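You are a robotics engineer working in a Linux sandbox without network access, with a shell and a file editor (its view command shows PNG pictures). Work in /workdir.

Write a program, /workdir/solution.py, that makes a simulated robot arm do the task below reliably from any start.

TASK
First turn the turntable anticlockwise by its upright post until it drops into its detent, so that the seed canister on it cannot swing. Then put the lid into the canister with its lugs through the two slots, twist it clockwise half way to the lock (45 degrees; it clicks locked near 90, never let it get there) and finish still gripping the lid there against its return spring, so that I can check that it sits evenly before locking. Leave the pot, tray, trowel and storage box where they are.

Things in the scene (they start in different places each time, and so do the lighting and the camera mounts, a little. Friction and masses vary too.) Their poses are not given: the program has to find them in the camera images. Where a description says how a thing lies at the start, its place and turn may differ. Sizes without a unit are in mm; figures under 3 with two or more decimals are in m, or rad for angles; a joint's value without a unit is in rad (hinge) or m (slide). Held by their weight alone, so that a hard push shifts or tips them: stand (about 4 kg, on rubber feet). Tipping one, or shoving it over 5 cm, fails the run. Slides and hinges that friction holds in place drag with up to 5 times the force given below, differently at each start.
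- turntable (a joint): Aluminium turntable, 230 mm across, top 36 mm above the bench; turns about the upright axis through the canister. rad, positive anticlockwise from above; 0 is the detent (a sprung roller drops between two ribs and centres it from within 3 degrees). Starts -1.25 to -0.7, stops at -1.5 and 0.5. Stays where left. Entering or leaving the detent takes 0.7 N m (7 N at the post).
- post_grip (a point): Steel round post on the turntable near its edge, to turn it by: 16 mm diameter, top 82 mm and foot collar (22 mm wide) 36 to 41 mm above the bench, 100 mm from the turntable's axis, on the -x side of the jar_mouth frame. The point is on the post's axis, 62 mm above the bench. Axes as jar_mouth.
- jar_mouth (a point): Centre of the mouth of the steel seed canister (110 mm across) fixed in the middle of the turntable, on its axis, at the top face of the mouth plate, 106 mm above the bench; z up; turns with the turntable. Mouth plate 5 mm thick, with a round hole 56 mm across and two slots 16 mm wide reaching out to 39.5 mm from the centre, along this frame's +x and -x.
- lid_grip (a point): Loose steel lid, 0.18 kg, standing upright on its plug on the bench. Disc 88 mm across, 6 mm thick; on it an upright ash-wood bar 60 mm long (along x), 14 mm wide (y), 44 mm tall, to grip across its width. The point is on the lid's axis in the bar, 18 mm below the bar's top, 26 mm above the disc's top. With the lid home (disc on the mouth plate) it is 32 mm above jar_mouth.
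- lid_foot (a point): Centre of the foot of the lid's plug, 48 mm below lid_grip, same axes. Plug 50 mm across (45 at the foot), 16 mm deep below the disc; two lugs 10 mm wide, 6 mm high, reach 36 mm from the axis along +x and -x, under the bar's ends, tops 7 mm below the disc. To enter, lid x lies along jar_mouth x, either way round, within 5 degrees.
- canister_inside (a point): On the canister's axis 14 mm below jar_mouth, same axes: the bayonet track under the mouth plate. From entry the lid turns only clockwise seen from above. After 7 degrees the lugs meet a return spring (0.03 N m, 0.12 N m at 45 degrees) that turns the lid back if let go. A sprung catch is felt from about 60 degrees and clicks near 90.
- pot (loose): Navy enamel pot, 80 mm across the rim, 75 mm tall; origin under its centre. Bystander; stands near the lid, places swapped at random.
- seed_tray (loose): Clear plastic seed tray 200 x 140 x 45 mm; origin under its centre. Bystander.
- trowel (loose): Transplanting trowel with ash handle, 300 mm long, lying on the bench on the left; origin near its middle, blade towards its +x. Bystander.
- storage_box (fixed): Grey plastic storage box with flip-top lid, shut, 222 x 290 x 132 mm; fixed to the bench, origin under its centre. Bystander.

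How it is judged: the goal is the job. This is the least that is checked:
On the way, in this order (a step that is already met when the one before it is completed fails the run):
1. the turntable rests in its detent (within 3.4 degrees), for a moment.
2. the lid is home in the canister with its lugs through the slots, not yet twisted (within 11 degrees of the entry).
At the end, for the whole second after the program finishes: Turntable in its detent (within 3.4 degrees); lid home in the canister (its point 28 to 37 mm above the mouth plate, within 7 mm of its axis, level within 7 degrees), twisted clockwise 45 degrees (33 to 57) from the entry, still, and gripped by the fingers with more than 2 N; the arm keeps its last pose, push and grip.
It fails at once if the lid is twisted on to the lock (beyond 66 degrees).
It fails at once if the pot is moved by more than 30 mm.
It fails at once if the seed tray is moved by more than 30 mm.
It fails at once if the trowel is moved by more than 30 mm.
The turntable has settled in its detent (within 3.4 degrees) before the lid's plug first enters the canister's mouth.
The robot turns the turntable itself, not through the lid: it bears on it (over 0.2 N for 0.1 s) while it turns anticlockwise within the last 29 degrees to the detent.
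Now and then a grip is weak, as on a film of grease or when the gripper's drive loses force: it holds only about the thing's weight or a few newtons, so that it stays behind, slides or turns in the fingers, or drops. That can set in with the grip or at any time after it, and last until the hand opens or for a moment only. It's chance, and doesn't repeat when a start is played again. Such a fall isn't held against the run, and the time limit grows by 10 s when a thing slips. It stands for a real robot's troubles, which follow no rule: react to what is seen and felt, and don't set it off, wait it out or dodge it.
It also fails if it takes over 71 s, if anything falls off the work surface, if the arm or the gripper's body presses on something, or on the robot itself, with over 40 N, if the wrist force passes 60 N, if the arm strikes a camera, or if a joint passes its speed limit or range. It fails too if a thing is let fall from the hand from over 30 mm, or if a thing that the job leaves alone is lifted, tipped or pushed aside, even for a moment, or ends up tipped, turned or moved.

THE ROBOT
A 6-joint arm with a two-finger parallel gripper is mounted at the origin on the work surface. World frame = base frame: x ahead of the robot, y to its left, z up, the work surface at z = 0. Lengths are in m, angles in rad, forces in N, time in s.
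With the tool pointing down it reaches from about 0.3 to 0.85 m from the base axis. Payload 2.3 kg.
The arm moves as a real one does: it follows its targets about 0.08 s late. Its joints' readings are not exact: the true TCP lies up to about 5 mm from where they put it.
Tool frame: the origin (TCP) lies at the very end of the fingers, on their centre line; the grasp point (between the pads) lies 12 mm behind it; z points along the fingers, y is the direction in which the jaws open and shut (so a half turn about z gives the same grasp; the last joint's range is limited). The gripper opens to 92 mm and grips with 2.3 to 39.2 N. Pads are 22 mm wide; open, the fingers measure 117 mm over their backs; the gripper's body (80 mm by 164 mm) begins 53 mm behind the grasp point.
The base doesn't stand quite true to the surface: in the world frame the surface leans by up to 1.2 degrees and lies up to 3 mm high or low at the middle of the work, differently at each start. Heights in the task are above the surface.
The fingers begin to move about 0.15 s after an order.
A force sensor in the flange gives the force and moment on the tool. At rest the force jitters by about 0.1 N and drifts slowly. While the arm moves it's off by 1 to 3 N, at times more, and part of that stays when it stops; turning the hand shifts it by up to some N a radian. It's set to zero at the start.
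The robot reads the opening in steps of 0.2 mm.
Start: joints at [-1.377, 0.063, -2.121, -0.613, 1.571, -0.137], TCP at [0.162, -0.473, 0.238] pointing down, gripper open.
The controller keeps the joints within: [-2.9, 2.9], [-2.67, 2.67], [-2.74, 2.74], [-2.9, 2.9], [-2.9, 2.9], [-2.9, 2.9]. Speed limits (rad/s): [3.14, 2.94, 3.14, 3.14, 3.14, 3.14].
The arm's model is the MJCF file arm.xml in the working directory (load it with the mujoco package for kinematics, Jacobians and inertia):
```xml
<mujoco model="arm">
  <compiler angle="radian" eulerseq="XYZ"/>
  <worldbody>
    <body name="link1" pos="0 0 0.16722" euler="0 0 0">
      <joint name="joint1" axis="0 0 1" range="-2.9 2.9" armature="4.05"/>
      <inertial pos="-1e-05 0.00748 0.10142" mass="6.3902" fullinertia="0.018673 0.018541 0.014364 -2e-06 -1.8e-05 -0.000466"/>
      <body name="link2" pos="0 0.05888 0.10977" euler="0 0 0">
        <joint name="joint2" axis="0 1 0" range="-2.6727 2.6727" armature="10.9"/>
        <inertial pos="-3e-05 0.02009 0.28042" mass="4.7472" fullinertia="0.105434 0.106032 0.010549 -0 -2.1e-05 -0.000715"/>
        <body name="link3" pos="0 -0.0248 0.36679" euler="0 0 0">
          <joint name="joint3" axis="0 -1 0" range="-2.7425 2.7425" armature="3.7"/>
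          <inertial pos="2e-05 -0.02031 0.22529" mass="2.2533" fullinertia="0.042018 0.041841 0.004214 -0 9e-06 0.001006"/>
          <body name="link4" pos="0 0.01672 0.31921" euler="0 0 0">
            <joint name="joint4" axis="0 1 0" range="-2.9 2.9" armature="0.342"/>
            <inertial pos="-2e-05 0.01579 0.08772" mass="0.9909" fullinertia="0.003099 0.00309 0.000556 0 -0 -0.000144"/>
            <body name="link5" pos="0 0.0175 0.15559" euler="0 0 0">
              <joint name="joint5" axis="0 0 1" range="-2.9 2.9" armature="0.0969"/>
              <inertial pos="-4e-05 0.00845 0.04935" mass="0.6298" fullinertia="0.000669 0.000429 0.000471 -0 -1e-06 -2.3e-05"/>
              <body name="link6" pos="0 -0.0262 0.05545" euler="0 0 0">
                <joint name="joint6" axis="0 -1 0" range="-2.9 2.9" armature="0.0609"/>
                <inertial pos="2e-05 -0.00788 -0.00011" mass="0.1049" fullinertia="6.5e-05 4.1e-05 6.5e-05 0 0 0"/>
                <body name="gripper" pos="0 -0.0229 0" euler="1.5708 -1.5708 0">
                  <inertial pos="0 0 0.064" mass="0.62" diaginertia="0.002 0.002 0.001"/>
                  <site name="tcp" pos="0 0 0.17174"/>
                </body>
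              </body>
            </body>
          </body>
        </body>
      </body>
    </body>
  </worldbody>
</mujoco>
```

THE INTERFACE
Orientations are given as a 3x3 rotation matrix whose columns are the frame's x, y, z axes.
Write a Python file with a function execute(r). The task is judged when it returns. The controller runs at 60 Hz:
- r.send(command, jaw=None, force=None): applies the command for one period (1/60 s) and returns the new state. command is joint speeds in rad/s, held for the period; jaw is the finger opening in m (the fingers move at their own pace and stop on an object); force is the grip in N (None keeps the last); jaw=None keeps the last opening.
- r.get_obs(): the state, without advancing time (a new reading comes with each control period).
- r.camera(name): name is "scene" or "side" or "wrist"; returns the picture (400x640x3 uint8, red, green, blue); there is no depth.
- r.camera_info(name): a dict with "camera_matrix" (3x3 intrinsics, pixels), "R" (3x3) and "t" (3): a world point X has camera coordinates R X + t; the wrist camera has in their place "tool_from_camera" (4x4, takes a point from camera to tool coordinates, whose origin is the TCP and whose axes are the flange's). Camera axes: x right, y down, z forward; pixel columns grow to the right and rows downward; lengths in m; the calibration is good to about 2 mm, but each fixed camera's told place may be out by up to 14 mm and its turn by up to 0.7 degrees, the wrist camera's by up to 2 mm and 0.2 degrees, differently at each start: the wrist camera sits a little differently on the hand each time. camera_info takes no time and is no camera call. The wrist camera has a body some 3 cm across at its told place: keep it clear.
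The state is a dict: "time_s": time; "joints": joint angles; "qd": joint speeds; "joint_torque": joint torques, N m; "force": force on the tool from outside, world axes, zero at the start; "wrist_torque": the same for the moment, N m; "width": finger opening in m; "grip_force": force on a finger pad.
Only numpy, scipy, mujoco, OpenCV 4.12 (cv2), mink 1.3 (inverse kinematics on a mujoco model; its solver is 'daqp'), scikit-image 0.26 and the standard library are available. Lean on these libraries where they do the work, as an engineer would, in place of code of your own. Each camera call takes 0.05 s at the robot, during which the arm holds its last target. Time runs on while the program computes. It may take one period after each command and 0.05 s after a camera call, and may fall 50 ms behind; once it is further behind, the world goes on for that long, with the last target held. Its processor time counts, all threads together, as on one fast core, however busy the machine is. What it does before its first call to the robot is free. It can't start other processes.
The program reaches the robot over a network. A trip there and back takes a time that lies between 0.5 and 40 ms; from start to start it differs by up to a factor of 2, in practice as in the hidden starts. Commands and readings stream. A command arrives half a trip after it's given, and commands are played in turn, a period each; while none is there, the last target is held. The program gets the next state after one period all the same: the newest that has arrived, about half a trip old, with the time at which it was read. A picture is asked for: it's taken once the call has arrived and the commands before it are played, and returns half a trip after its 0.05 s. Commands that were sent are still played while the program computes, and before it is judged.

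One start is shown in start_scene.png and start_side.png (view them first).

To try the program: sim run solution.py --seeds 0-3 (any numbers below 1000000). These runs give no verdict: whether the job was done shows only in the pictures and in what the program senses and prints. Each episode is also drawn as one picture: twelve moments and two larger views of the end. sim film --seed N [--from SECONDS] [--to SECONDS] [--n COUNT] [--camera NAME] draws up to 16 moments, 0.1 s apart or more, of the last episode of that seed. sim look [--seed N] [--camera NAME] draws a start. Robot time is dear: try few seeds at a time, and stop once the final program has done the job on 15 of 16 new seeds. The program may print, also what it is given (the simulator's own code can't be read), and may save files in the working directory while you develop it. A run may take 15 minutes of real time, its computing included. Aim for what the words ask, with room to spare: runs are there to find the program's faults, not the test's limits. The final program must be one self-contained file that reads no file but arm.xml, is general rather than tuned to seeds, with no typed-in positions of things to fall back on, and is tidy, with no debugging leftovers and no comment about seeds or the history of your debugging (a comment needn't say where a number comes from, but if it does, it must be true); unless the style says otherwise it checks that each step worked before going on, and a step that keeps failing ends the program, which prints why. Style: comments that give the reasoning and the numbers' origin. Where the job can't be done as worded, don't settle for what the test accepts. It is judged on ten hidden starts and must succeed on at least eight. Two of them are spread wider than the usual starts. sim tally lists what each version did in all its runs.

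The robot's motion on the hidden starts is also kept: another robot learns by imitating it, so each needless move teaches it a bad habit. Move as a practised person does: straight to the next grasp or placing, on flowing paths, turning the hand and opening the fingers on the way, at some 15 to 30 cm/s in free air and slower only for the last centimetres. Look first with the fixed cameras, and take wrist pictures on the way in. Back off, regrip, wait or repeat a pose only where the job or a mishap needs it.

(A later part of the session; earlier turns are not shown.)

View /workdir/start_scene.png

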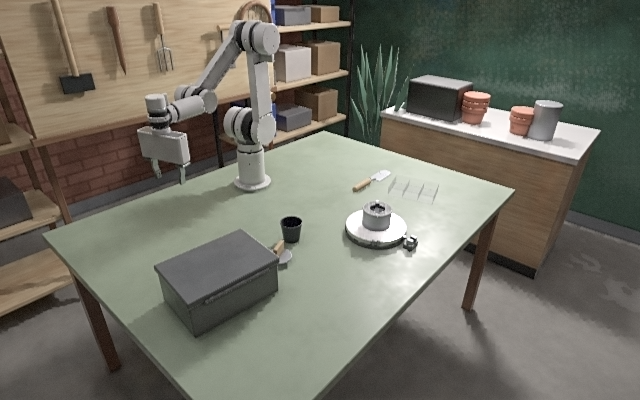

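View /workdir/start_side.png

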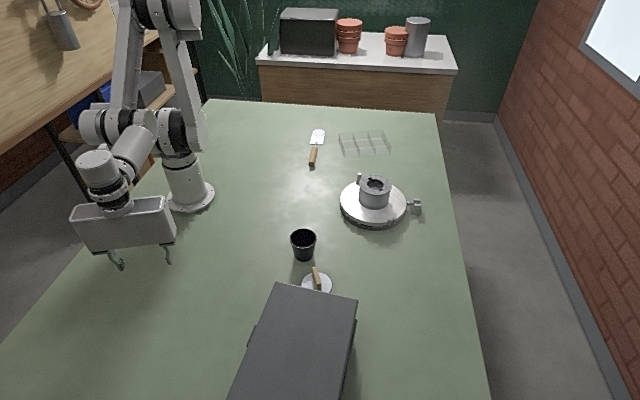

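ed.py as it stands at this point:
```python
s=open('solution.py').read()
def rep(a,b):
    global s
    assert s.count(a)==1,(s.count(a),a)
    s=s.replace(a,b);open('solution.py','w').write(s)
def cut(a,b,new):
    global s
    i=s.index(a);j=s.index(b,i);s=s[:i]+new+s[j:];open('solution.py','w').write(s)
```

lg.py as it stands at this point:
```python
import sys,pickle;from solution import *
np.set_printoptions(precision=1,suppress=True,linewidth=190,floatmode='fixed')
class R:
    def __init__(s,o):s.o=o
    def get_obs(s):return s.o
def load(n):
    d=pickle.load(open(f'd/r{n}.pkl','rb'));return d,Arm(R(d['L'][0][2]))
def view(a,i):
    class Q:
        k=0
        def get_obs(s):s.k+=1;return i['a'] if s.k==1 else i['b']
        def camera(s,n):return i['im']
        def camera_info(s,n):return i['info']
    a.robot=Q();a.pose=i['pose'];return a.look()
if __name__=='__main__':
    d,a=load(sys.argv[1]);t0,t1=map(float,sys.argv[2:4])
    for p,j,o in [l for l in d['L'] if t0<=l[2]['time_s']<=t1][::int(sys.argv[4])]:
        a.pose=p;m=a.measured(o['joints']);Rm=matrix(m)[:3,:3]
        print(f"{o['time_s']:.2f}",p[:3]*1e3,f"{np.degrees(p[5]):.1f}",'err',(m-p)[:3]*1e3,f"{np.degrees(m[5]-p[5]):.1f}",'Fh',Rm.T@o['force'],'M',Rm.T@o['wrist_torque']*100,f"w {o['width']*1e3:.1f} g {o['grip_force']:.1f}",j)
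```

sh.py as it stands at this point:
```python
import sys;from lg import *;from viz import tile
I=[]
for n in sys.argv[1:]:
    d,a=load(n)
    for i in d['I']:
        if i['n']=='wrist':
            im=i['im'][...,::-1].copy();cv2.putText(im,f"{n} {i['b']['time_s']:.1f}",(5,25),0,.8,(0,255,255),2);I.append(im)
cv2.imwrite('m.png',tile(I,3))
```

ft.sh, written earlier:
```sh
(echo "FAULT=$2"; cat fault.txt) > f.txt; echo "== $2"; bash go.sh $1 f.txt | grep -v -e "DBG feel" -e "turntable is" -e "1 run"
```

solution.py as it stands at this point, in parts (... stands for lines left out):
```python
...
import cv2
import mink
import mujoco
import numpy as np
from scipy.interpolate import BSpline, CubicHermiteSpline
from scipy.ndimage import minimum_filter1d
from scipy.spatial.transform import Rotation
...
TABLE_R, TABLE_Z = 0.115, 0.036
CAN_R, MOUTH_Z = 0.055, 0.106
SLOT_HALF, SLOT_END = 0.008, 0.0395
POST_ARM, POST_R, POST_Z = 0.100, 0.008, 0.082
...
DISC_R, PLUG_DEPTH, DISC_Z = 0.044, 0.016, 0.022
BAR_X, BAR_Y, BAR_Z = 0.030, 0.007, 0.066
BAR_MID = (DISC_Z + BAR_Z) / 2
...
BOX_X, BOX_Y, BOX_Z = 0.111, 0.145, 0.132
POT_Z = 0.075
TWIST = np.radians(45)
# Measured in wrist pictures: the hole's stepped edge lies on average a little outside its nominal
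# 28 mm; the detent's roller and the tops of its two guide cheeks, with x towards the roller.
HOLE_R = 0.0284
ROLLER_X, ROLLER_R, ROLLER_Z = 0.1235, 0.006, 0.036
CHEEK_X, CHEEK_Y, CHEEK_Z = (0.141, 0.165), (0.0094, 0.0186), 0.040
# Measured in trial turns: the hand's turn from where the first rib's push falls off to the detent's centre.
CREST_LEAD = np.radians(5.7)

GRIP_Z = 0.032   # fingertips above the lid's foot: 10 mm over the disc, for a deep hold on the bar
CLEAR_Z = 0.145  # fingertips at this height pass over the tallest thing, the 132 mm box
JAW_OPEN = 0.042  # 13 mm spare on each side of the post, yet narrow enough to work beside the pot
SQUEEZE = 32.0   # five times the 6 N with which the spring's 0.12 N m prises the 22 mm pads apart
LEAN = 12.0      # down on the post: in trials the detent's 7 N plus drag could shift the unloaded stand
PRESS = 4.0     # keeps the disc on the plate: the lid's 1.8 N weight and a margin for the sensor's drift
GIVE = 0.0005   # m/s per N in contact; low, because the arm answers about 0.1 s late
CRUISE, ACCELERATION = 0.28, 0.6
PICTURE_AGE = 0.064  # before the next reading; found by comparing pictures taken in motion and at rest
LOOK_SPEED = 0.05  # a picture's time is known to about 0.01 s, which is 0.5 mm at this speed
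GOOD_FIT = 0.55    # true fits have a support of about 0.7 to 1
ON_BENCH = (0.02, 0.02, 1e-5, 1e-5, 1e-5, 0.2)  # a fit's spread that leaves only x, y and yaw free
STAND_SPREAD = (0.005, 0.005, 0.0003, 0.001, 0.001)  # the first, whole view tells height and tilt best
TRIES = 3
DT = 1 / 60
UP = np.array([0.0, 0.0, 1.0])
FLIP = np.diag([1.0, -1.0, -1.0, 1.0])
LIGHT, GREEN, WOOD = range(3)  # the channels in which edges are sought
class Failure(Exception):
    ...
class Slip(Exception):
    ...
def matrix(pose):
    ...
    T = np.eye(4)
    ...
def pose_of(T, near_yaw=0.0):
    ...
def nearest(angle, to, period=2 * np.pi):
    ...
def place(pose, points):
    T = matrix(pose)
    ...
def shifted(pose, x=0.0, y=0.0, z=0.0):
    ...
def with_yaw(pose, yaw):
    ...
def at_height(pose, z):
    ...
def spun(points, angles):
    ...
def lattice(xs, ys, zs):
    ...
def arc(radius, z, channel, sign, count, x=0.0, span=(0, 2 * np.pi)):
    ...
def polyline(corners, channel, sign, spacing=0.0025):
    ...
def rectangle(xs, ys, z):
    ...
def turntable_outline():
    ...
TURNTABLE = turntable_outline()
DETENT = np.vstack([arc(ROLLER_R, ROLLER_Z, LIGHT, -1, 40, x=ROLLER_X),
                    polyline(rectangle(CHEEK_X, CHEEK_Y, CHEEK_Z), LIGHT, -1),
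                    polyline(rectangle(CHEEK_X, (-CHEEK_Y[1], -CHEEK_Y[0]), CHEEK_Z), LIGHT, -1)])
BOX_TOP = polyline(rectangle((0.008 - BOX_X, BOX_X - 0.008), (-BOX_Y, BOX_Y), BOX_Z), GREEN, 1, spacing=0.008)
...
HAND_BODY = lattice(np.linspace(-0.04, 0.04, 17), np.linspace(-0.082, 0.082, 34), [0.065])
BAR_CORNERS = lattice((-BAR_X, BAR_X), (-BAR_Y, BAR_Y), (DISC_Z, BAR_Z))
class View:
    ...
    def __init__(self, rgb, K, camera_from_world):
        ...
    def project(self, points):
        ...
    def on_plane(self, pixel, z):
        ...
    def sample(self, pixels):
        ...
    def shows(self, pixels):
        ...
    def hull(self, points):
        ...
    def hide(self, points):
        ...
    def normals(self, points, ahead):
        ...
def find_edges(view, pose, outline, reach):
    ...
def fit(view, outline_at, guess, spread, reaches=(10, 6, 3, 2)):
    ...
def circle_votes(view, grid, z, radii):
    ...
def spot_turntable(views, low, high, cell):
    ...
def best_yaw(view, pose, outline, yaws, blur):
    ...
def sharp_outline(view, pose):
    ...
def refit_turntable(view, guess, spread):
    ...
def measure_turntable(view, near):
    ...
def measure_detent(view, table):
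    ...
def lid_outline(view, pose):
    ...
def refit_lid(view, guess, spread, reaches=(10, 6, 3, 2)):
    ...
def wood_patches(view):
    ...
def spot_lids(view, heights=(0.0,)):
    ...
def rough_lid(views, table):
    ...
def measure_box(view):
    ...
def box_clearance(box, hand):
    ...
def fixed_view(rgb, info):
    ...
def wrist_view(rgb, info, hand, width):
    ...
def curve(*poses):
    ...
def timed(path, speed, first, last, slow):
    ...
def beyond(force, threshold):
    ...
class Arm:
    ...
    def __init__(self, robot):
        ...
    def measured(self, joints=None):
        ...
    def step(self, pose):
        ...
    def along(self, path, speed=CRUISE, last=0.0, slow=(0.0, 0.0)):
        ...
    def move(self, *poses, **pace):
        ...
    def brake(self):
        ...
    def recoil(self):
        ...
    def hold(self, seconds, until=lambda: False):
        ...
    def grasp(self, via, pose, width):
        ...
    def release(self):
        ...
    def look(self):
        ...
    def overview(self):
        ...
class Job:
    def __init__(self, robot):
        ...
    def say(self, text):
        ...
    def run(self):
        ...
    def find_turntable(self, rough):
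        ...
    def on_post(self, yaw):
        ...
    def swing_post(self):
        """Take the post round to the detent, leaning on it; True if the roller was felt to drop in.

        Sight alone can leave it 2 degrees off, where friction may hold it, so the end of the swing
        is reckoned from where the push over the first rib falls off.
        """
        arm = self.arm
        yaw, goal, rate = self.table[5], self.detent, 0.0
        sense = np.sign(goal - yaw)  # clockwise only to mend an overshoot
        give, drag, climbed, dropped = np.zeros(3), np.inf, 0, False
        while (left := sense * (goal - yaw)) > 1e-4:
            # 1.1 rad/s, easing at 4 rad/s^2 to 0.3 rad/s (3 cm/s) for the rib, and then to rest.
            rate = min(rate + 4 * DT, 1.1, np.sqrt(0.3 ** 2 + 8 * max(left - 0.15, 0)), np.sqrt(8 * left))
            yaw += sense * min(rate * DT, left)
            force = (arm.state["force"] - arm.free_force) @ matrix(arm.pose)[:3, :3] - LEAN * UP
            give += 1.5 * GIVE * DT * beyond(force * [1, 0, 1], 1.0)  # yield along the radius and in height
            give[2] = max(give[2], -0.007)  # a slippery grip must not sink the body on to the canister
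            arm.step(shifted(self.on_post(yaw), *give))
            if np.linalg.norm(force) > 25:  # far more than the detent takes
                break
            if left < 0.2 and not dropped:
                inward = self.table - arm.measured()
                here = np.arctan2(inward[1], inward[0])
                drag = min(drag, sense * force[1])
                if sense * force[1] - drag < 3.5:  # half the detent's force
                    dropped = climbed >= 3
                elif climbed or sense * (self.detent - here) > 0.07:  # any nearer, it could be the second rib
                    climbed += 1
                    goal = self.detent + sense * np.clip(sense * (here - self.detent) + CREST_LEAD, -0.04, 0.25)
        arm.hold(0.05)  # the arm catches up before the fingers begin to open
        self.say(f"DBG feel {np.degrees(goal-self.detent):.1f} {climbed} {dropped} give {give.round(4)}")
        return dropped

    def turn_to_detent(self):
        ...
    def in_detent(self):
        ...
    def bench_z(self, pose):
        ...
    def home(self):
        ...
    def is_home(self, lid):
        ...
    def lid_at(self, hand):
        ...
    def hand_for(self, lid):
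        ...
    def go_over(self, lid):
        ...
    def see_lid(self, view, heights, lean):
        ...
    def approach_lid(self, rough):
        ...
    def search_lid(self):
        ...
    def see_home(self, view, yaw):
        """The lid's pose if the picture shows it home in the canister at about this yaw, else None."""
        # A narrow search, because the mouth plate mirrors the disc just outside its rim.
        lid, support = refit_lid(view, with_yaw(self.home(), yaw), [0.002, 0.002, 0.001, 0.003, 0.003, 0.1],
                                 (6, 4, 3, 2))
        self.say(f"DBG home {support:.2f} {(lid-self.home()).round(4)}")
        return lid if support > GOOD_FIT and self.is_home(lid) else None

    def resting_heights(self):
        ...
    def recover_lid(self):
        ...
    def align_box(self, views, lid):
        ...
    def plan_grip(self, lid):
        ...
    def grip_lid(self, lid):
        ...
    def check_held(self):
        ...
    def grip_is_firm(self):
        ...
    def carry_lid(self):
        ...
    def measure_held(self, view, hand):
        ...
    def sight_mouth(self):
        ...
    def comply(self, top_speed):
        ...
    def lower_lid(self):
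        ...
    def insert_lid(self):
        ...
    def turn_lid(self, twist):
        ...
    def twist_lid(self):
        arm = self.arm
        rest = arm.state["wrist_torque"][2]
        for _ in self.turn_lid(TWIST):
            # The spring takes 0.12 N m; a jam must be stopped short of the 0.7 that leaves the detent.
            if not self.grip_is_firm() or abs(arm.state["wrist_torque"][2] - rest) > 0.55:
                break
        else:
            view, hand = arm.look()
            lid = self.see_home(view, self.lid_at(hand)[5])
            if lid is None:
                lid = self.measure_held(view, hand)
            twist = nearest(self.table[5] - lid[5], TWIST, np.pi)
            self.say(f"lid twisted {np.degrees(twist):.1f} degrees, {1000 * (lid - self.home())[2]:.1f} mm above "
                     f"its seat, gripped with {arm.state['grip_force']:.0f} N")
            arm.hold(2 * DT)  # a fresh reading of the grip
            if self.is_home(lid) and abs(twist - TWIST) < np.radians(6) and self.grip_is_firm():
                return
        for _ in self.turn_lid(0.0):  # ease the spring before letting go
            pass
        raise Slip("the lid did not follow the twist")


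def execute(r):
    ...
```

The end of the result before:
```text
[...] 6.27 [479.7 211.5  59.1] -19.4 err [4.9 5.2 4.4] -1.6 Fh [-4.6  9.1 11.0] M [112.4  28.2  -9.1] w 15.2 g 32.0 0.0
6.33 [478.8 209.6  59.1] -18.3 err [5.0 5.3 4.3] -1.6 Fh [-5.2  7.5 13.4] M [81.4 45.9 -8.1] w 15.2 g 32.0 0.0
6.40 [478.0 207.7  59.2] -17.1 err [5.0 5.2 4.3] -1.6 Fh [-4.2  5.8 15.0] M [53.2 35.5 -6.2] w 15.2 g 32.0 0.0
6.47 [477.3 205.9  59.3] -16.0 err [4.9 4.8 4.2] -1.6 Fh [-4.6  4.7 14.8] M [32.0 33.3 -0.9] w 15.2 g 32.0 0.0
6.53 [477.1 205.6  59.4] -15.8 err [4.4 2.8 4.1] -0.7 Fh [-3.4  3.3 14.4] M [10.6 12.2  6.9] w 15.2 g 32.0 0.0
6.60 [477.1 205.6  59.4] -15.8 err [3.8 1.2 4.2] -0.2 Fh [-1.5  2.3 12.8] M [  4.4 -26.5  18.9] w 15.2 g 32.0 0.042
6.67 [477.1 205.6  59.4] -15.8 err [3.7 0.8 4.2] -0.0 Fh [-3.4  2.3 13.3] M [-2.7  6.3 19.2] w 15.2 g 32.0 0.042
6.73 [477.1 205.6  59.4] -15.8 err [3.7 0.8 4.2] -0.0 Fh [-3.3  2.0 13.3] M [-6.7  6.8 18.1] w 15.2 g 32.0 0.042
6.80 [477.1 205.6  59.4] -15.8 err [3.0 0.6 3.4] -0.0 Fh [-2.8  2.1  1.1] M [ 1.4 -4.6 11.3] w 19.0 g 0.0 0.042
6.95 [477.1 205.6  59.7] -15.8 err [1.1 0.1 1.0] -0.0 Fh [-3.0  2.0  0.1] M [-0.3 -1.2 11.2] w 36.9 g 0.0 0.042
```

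```bash
cd /workdir; python3 - <<'E'
from ed import *
rep('''        arm.hold(0.05)  # the arm catches up before the fingers begin to open
''','''        for share in np.linspace(0.85, 0.25, 5):  # ease off, or the arm would spring as the fingers open
            arm.step(shifted(self.on_post(yaw), *share * give))
''')
rep("np.radians(5.7)","np.radians(6)")
rep("0.003, 0.003, 0.1],\n","0.003, 0.003, 0.02],\n")
E
bash ft.sh 19 "('sight_mouth',0,.3)"; bash ft.sh 20 "('sight_mouth',.3,.3)"; bash ft.sh 21 "('sight_mouth',.8,'weak')";  bash ft.sh 23 "('swing_post',.2,'weak')"; bash ft.sh 27 "('sight_mouth',.15,.6)"; bash ft.sh 18 "('carry_lid',1.0,'weak')"; bash ft.sh 28 "('carry_lid',.5,.04)"
```

```text
== ('sight_mouth',0,.3)
seed 19: ran (21.12 s, 0.15 s of it while the program computed)
  peaks : {'wrist_N': 15.53, 'joint_speed': 0.38}
      3.5 s  turntable seen at -61.6 degrees
      7.3 s  turntable rests in its detent, at 0.5 degrees
     10.0 s  DBG grip 0.000 0.000 clear 0.034 lid [ 0.557 -0.277  0.003  0.009 -0.02  -1.594]
     14.0 s  DBG held 0.76 [-0.0017  0.0022 -0.0362 -0.0003 -0.0003  0.0082]
     14.0 s  DBG mouth 0.89 [ 0.0014 -0.0002  0.0002  0.0003 -0.     -0.0002]
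     14.6 s  lid bears 40.5 mm above its expected seat
     14.7 s  DBG home 0.47 [ 0.0012 -0.0061 -0.0006 -0.0007  0.0003 -0.0039]
     15.7 s  DBG held 0.36 [-0.0007  0.001  -0.0485 -0.0004 -0.0004  0.0096]
     15.7 s  DBG held2 0.91 [ 0.0001 -0.0029 -0.0643 -0.0713 -0.0194 -0.0256]
     15.7 s  DBG mouth 0.93 [ 0.0002  0.0012  0.0002  0.0003 -0.0002 -0.    ]
     18.2 s  lid bears -2.4 mm above its expected seat
     19.8 s  DBG home 0.93 [-9.000e-04 -5.000e-04 -1.000e-04 -7.000e-04  1.200e-03 -7.562e-01]
     19.8 s  lid twisted 43.3 degrees, -0.1 mm above its seat, gripped with 32 N
     19.8 s  done: holding the lid half way to the lock
seed 19 drawn, picture: /workdir/pics/film_50_19.png
== ('sight_mouth',.3,.3)
seed 20: ran (19.53 s, 0.15 s of it while the program computed)
  peaks : {'wrist_N': 14.98, 'joint_speed': 0.41}
      3.4 s  turntable seen at -59.2 degrees
      7.1 s  turntable rests in its detent, at 0.5 degrees
      9.5 s  DBG grip 0.000 0.000 clear 0.066 lid [ 0.547 -0.249  0.009 -0.017 -0.02  -1.232]
     13.2 s  DBG held 0.83 [-0.0005  0.0011 -0.0363 -0.0004 -0.0003  0.0062]
     13.2 s  DBG mouth 0.95 [ 0.0002  0.0001  0.0001 -0.0001  0.0001 -0.0001]
     13.7 s  lid bears 41.0 mm above its expected seat
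     13.8 s  DBG home 0.19 [-0.0033  0.0044  0.001   0.0001  0.0003 -0.    ]
     14.7 s  DBG held 0.60 [ 0.0028  0.0031 -0.0485 -0.0009 -0.0003  0.0111]
     14.7 s  DBG held2 0.82 [ 0.0026  0.0023 -0.0617  0.0178 -0.075   0.0067]
     14.7 s  DBG mouth 0.95 [-0.0001  0.002   0.0001 -0.     -0.     -0.0001]
     16.6 s  lid bears 2.7 mm above its expected seat
     18.2 s  DBG home 0.91 [ 3.200e-03 -2.700e-03  6.000e-04 -7.000e-04  1.000e-03 -7.348e-01]
     18.2 s  lid twisted 42.1 degrees, 0.6 mm above its seat, gripped with 32 N
     18.2 s  done: holding the lid half way to the lock
seed 20 drawn, picture: /workdir/pics/film_51_20.png
== ('sight_mouth',.8,'weak')
seed 21: ran (18.5 s, 0.07 s of it while the program computed)
  peaks : {'wrist_N': 20.67, 'joint_speed': 0.52}
      3.0 s  turntable seen at -51.7 degrees
      6.4 s  turntable rests in its detent, at 0.7 degrees
      8.6 s  DBG grip 0.000 0.000 clear 0.048 lid [ 0.555 -0.238  0.006 -0.009  0.021 -1.976]
     12.2 s  DBG held 0.86 [ 0.0002  0.0012 -0.036  -0.0004 -0.0003  0.0102]
     12.2 s  DBG mouth 0.89 [ 0.0005 -0.0015  0.0001 -0.     -0.0001  0.0001]
     14.5 s  lid bears -1.1 mm above its expected seat
     14.8 s  the lid did not follow the twist: taking hold again
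     15.2 s  DBG home 0.82 [ 0.0014 -0.0001 -0.0006 -0.0002  0.0004 -0.0273]
     15.2 s  DBG grip 0.000 0.000 clear 0.272 lid [ 0.558  0.042  0.091 -0.012  0.007 -0.309]
     17.1 s  DBG home 0.96 [ 2.500e-03  5.000e-04 -9.000e-04 -7.000e-04  8.000e-04 -7.325e-01]
     17.1 s  lid twisted 42.0 degrees, -0.9 mm above its seat, gripped with 32 N
     17.2 s  done: holding the lid half way to the lock
seed 21 drawn, picture: /workdir/pics/film_52_21.png
== ('swing_post',.2,'weak')
seed 23: ran (27.77 s, 0.08 s of it while the program computed)
  peaks : {'wrist_N': 31.14, 'joint_speed': 0.39}
      3.5 s  turntable seen at -51.0 degrees
      8.1 s  turntable seen at -9.3 degrees
     12.6 s  turntable seen at 3.0 degrees
     16.4 s  turntable seen at -0.6 degrees
     16.4 s  turntable rests in its detent, at -0.6 degrees
     18.6 s  DBG grip 0.000 0.000 clear 0.089 lid [ 0.631 -0.301  0.013 -0.006 -0.011 -1.844]
     22.7 s  DBG held 0.74 [-0.0009  0.001  -0.0354 -0.0006 -0.0004  0.0113]
     22.7 s  DBG mouth 0.94 [ 0.0012 -0.0014  0.     -0.0002  0.0002  0.    ]
     24.9 s  lid bears -0.6 mm above its expected seat
     26.4 s  DBG home 0.81 [ 9.000e-04 -4.000e-04 -1.100e-03 -5.000e-04  2.000e-04 -7.512e-01]
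     26.4 s  lid twisted 43.0 degrees, -1.1 mm above its seat, gripped with 32 N
     26.4 s  done: holding the lid half way to the lock
seed 23 drawn, picture: /workdir/pics/film_53_23.png
== ('sight_mouth',.15,.6)
seed 27: ran (24.46 s, 0.15 s of it while the program computed)
  peaks : {'wrist_N': 29.74, 'joint_speed': 0.57}
      3.6 s  turntable seen at -42.6 degrees
      6.9 s  turntable rests in its detent, at 0.9 degrees
      9.2 s  DBG grip 0.000 0.000 clear 0.061 lid [ 0.615 -0.141  0.006  0.009 -0.031  0.064]
     12.7 s  DBG held 0.93 [-0.0026  0.     -0.0361 -0.0002 -0.0001  0.0057]
     12.7 s  DBG mouth 0.93 [ 0.0004 -0.0013  0.0002  0.0002  0.     -0.0001]
     13.5 s  lid bears 33.4 mm above its expected seat
     13.6 s  DBG home 0.26 [-0.0017 -0.0041  0.0002  0.0007 -0.0001 -0.0104]
     14.6 s  DBG held 0.29 [ 0.0049 -0.0024 -0.0273 -0.0003 -0.0001  0.0072]
     14.6 s  DBG held2 0.49 [ 0.0073 -0.0031 -0.0269 -0.0503 -0.0526  0.0696]
     14.6 s  DBG mouth 0.93 [ 0.0002  0.0033  0.0001  0.0001 -0.0001 -0.    ]
     15.6 s  lid bears 32.7 mm above its expected seat
     15.7 s  DBG home 0.27 [-0.0005 -0.0036  0.0001 -0.0002 -0.0002  0.0015]
     15.7 s  the lugs do not go through the slots: taking hold again
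     16.1 s  DBG home 0.30 [-0.0004 -0.0013  0.0001  0.0002 -0.     -0.0207]
     23.1 s  stopped: cannot find the lid standing where it can be gripped
seed 27 drawn, picture: /workdir/pics/film_54_27.png
== ('carry_lid',1.0,'weak')
seed 18: ran (17.74 s, 0.08 s of it while the program computed)
  peaks : {'wrist_N': 15.78, 'joint_speed': 0.39}
      3.4 s  turntable seen at -41.2 degrees
      6.6 s  turntable rests in its detent, at 0.3 degrees
      8.4 s  DBG grip 0.000 0.000 clear 0.155 lid [ 0.591 -0.153  0.008 -0.009 -0.034 -0.56 ]
     11.5 s  DBG held 0.76 [-0.0015  0.0009 -0.0356 -0.0002 -0.0002  0.0039]
     11.5 s  DBG mouth 0.97 [ 0.001  -0.      0.0001 -0.0002 -0.0004  0.    ]
     13.8 s  lid bears -0.5 mm above its expected seat
     14.1 s  the lid did not follow the twist: taking hold again
     14.4 s  DBG home 0.80 [ 0.0008  0.      0.0001 -0.0004 -0.     -0.0109]
     14.4 s  DBG grip 0.000 0.000 clear 0.374 lid [ 0.651  0.084  0.098 -0.002 -0.03  -0.301]
     16.4 s  DBG home 0.93 [ 2.50e-03 -2.00e-04  3.00e-04  3.00e-04 -1.00e-04 -7.74e-01]
     16.4 s  lid twisted 44.3 degrees, 0.3 mm above its seat, gripped with 32 N
     16.4 s  done: holding the lid half way to the lock
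seed 18 drawn, picture: /workdir/pics/film_55_18.png
== ('carry_lid',.5,.04)
seed 28: ran (17.79 s, 0.09 s of it while the program computed)
  peaks : {'wrist_N': 16.14, 'joint_speed': 0.65}
      3.5 s  turntable seen at -69.6 degrees
      7.3 s  turntable rests in its detent, at 0.8 degrees
      9.5 s  DBG grip 0.000 0.000 clear 0.101 lid [ 0.558 -0.086  0.007  0.003 -0.028  0.841]
     12.8 s  DBG held 0.86 [-0.0029  0.0023 -0.0576 -0.0005 -0.0003  0.0114]
     12.8 s  DBG mouth 0.96 [ 0.0005 -0.0015  0.0001  0.0002  0.0002  0.    ]
     14.9 s  lid bears 0.7 mm above its expected seat
     16.4 s  DBG home 0.82 [ 1.400e-03 -1.300e-03 -1.000e-03 -6.000e-04  5.000e-04 -7.375e-01]
     16.4 s  lid twisted 42.3 degrees, -1.0 mm above its seat, gripped with 32 N
     16.5 s  done: holding the lid half way to the lock
seed 28 drawn, picture: /workdir/pics/film_56_28.png
```

```bash
cd /workdir; python3 lg.py 23 5.2 7.0 4; python3 lg.py 23 9.2 11.4 4; python3 sh.py 27
```

View /workdir/m.png

```text
5.21 [533.3 268.0  61.5] -64.7 err [4.0 1.8 2.5] -1.9 Fh [-1.6  2.3 -5.5] M [ 30.2  22.5 -10.5] w 15.2 g 32.0 0.0
5.28 [529.1 265.9  60.8] -62.0 err [7.3 3.5 3.1] -3.3 Fh [-2.5  1.1  3.9] M [  0.1  31.8 -25.3] w 15.2 g 32.0 0.0
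5.34 [523.5 262.6  60.3] -58.3 err [10.7  5.4  3.4] -4.7 Fh [-1.2  4.3  4.6] M [68.1  8.3  0.5] w 15.9 g 2.3 0.0
5.41 [517.4 258.6  59.9] -54.1 err [12.3  7.1  3.5] -5.7 Fh [-1.0  4.3  4.2] M [70.6 15.0  2.7] w 15.9 g 2.3 0.0
5.47 [511.6 254.0  59.5] -49.9 err [12.0  8.0  3.4] -6.0 Fh [-2.1  5.1  3.2] M [69.2 13.6  4.5] w 15.9 g 2.3 0.0
5.54 [506.2 249.1  59.1] -45.7 err [10.9  8.4  3.4] -6.1 Fh [-2.1  4.5  4.3] M [64.1  7.0  5.6] w 15.9 g 2.3 0.0
5.61 [501.1 243.8  58.7] -41.5 err [10.0  8.9  3.3] -6.1 Fh [-2.3  3.9  3.4] M [63.2  6.9  6.8] w 15.9 g 2.3 0.0
5.67 [496.4 238.2  58.3] -37.3 err [9.4 9.5 3.4] -6.1 Fh [-3.3  3.8  4.3] M [64.3  8.4  6.8] w 15.9 g 2.3 0.0
5.74 [492.1 232.2  58.0] -33.1 err [ 8.8 10.0  3.3] -6.1 Fh [-3.7  5.3  5.1] M [64.7  8.5  7.8] w 15.9 g 2.3 0.0
5.81 [488.5 226.4  57.7] -29.2 err [ 7.9 10.0  3.2] -5.8 Fh [-3.2  4.5  4.1] M [64.7  3.7  8.1] w 15.9 g 2.3 0.0
5.88 [486.1 222.0  57.4] -26.3 err [6.2 8.4 3.1] -4.6 Fh [-2.1  3.7  4.9] M [60.2 -6.4 10.2] w 15.9 g 2.3 0.0
5.94 [484.7 219.2  57.1] -24.5 err [4.3 5.7 2.9] -3.2 Fh [-3.3  3.5  4.3] M [ 52.8 -14.4  10.1] w 15.9 g 2.3 0.0
6.01 [483.8 217.4  56.7] -23.4 err [3.1 3.6 2.7] -2.1 Fh [-3.2  3.9  4.8] M [50.7 -7.3 10.0] w 15.9 g 2.3 0.0
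6.08 [482.9 215.6  56.4] -22.2 err [3.0 3.3 2.8] -1.8 Fh [-2.3  7.0  4.3] M [ 91.8 -13.2  10.6] w 16.1 g 2.4 0.0
6.14 [482.1 213.7  56.1] -21.1 err [3.5 3.8 3.1] -1.7 Fh [-3.0  6.5  4.6] M [88.5 -0.3  9.8] w 18.8 g 2.3 0.0
6.21 [481.3 211.9  55.8] -19.9 err [3.9 4.2 3.3] -1.6 Fh [-1.6  6.8  4.7] M [ 90.1 -23.4   9.0] w 22.1 g 2.3 0.0
6.28 [480.6 210.0  55.8] -18.8 err [3.9 4.2 3.0] -1.6 Fh [-1.1  6.9  3.8] M [ 88.5 -41.2   8.0] w 26.1 g 2.3 0.0
6.34 [479.9 208.0  55.8] -17.6 err [3.7 4.2 2.7] -1.6 Fh [0.2 6.4 2.5] M [ 89.0 -56.9   6.1] w 30.3 g 2.3 0.0
6.41 [479.4 206.1  55.8] -16.5 err [3.5 4.1 2.5] -1.6 Fh [0.9 6.8 2.0] M [ 88.1 -70.9   4.4] w 34.7 g 2.3 0.0
6.47 [479.3 205.2  56.9] -16.0 err [3.0 3.0 1.4] -1.0 Fh [1.0 6.8 0.8] M [ 86.6 -76.5   3.4] w 38.9 g 2.3 0.0
6.54 [479.7 205.1  61.1] -16.0 err [ 2.0  1.4 -2.8] -0.3 Fh [ 0.4  6.4 -1.6] M [ 79.5 -75.3   3.0] w 42.4 g 2.3 0.0
6.61 [479.9 205.0  62.7] -16.0 err [ 0.6  0.5 -3.5] -0.1 Fh [-1.8  6.0 -4.6] M [ 73.4 -29.1   8.9] w 44.6 g 2.3 0.0
6.76 [479.9 205.0  63.4] -16.0 err [0.7 0.8 0.8] 0.0 Fh [-5.4  1.0 -6.2] M [-1.2 24.8 11.7] w 15.2 g 32.0 0.042
6.83 [479.8 205.1  66.7] -16.0 err [ 0.9  0.4 -2.4] 0.0 Fh [-3.4  1.9 -0.0] M [-1.6 -5.0 12.3] w 17.5 g 0.0 0.042
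6.89 [479.8 205.1  72.7] -16.0 err [ 0.3 -0.1 -8.0] 0.0 Fh [-3.6  1.9 -0.6] M [ 1.3 -1.4 11.9] w 24.3 g 0.0 0.042
6.96 [479.7 205.1  81.4] -16.0 err [ -0.7  -0.5 -13.7] 0.0 Fh [-3.1  2.0 -0.8] M [ 0.3 -0.5 11.3] w 32.7 g 0.0 0.042
9.21 [481.2 208.8  79.8] -21.8 err [ 0.1 -0.0 11.3] -0.0 Fh [-3.2  2.2  1.3] M [ 3.9 -1.7 12.1] w 42.0 g 0.0 0.042
9.28 [481.2 208.8  74.5] -21.8 err [-0.1 -0.0  9.5] 0.0 Fh [-3.0  2.3  0.2] M [ 2.4 -1.9 11.9] w 42.0 g 0.0 0.042
9.34 [481.3 208.7  69.2] -21.8 err [-0.6 -0.1  8.3] 0.0 Fh [-3.0  1.6 -0.2] M [ 1.5 -0.5 11.0] w 42.0 g 0.0 0.042
9.41 [481.4 208.7  64.7] -21.8 err [-0.4  0.1  7.5] 0.0 Fh [-3.2  1.7  0.0] M [ 2.6 -1.4 10.7] w 42.0 g 0.0 0.0
9.47 [481.5 208.7  62.7] -21.8 err [-0.2  0.1  4.4] 0.0 Fh [-2.9  1.7 -0.1] M [ 2.2 -1.6 12.4] w 42.0 g 0.0 0.0
9.54 [481.5 208.7  62.7] -21.8 err [-0.7 -0.0  0.1] 0.0 Fh [-3.3  1.8  0.1] M [ 2.3 -1.1 12.6] w 42.0 g 0.0 0.0
9.61 [481.5 208.7  62.7] -21.8 err [-1.1 -0.1 -1.7] 0.0 Fh [-3.2  1.6 -0.4] M [ 0.2 -1.1 11.0] w 39.8 g 0.0 0.0
9.68 [481.5 208.7  62.7] -21.8 err [-0.8  0.0 -1.0] 0.0 Fh [-3.2  1.7 -0.3] M [ 1.8 -0.9 11.5] w 32.9 g 0.0 0.0
9.74 [481.5 208.7  62.7] -21.8 err [-0.2  0.2  0.1] 0.0 Fh [-3.5  1.9  0.1] M [ 1.2 -0.6 12.3] w 24.5 g 0.0 0.0
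9.81 [481.5 208.7  62.7] -21.8 err [-0.0  0.1  0.6] 0.0 Fh [-6.5 -2.6 -1.1] M [-69.0  59.1   9.6] w 16.1 g 1.7 0.0
9.88 [481.3 208.0  62.0] -21.4 err [0.2 0.9 1.4] -0.4 Fh [-1.7  2.4 -7.2] M [ 16.9 -29.5   4.2] w 15.2 g 32.0 0.0
9.94 [480.6 206.2  61.2] -20.3 err [0.9 2.8 2.1] -1.2 Fh [-9.1 -0.1  1.7] M [-37.5 105.3  -3.6] w 15.2 g 32.0 0.0
10.01 [479.5 204.4  60.9] -19.1 err [2.1 4.5 2.3] -1.5 Fh [-14.9   2.4   7.9] M [ -6.0 219.5 -25.5] w 15.2 g 32.0 0.0
10.07 [478.4 202.7  60.8] -18.0 err [2.9 5.1 2.4] -1.5 Fh [-11.7   3.3   8.9] M [  6.4 155.5 -11.0] w 15.2 g 32.0 0.0
10.14 [477.5 200.9  60.6] -16.8 err [3.2 5.7 2.7] -1.6 Fh [-6.7 10.7  3.1] M [135.6  60.9 -19.0] w 15.2 g 32.0 0.0
10.21 [476.8 198.9  60.3] -15.7 err [3.3 5.9 2.9] -1.6 Fh [-7.8  8.1  7.4] M [ 91.3  92.9 -20.1] w 15.2 g 32.0 0.0
10.28 [476.1 197.0  60.2] -14.6 err [3.4 5.9 3.0] -1.6 Fh [-9.5  6.7 10.9] M [ 61.1 127.1 -18.8] w 15.2 g 32.0 0.0
10.34 [475.3 195.1  60.2] -13.4 err [3.5 5.8 3.0] -1.6 Fh [-11.3   5.5  13.0] M [ 36.7 149.7 -16.9] w 15.2 g 32.0 0.0
10.41 [474.5 193.2  60.3] -12.3 err [3.7 5.5 2.9] -1.6 Fh [-10.8   4.4  13.8] M [ 12.6 137.8 -12.9] w 15.2 g 32.0 0.0
10.47 [473.8 191.3  60.3] -11.1 err [3.7 5.0 2.9] -1.6 Fh [-8.7  3.0 12.5] M [ -7.9 101.3  -6.3] w 15.2 g 32.0 0.0
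10.54 [473.2 189.3  60.3] -10.0 err [3.7 4.6 2.9] -1.6 Fh [-6.9  1.0 10.6] M [-25.7  69.9   0.7] w 15.2 g 32.0 0.0
10.61 [472.8 187.3  60.3] -8.8 err [3.7 4.6 3.0] -1.6 Fh [ 1.4 10.6  1.1] M [140.2 -85.6  -2.2] w 15.2 g 32.0 0.0
10.68 [472.7 185.3  59.7] -7.7 err [3.4 5.4 3.6] -1.6 Fh [-3.5 10.3  4.3] M [127.6   1.7 -11.7] w 15.2 g 32.0 0.0
10.74 [473.3 184.6  60.5] -7.4 err [2.5 4.4 2.7] -0.8 Fh [-10.9   8.6  13.4] M [ 91.9 128.1 -15.5] w 15.2 g 32.0 0.0
10.81 [474.7 184.5  62.2] -7.4 err [0.9 3.2 1.0] -0.1 Fh [-12.7   7.7  15.0] M [ 75.5 176.2 -12.8] w 15.2 g 32.0 0.0
10.88 [474.7 184.5  62.2] -7.4 err [0.7 2.3 1.2] 0.0 Fh [-5.6  7.3  2.7] M [76.1 43.8 -3.7] w 15.2 g 32.0 0.042
10.94 [474.7 184.5  62.2] -7.4 err [0.6 1.8 1.3] 0.1 Fh [-4.2  7.9 -4.1] M [78.7 19.1  1.7] w 15.2 g 32.0 0.042
11.01 [474.7 184.5  62.2] -7.4 err [0.6 1.7 1.2] 0.1 Fh [-6.1  7.6 -1.8] M [79.3 45.7  2.9] w 15.5 g 15.8 0.042
11.07 [474.7 184.5  62.2] -7.4 err [1.0 0.6 1.3] 0.1 Fh [-3.7  2.6 -0.2] M [-2.4 -1.3 13.2] w 20.6 g 0.0 0.042
11.22 [474.7 184.5  62.9] -7.4 err [1.2 0.1 0.5] 0.0 Fh [-3.6  2.8 -0.1] M [ 1.4 -1.2 14.0] w 37.6 g 0.0 0.042
11.28 [474.6 184.5  66.2] -7.4 err [ 0.9 -0.1 -3.1] 0.0 Fh [-3.5  2.9  0.1] M [ 2.7 -2.0 13.2] w 40.9 g 0.0 0.042
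11.35 [474.6 184.5  72.2] -7.4 err [-0.0 -0.3 -8.8] 0.0 Fh [-3.8  2.8 -0.3] M [ 0.8 -0.5 12.9] w 41.8 g 0.0 0.042
```

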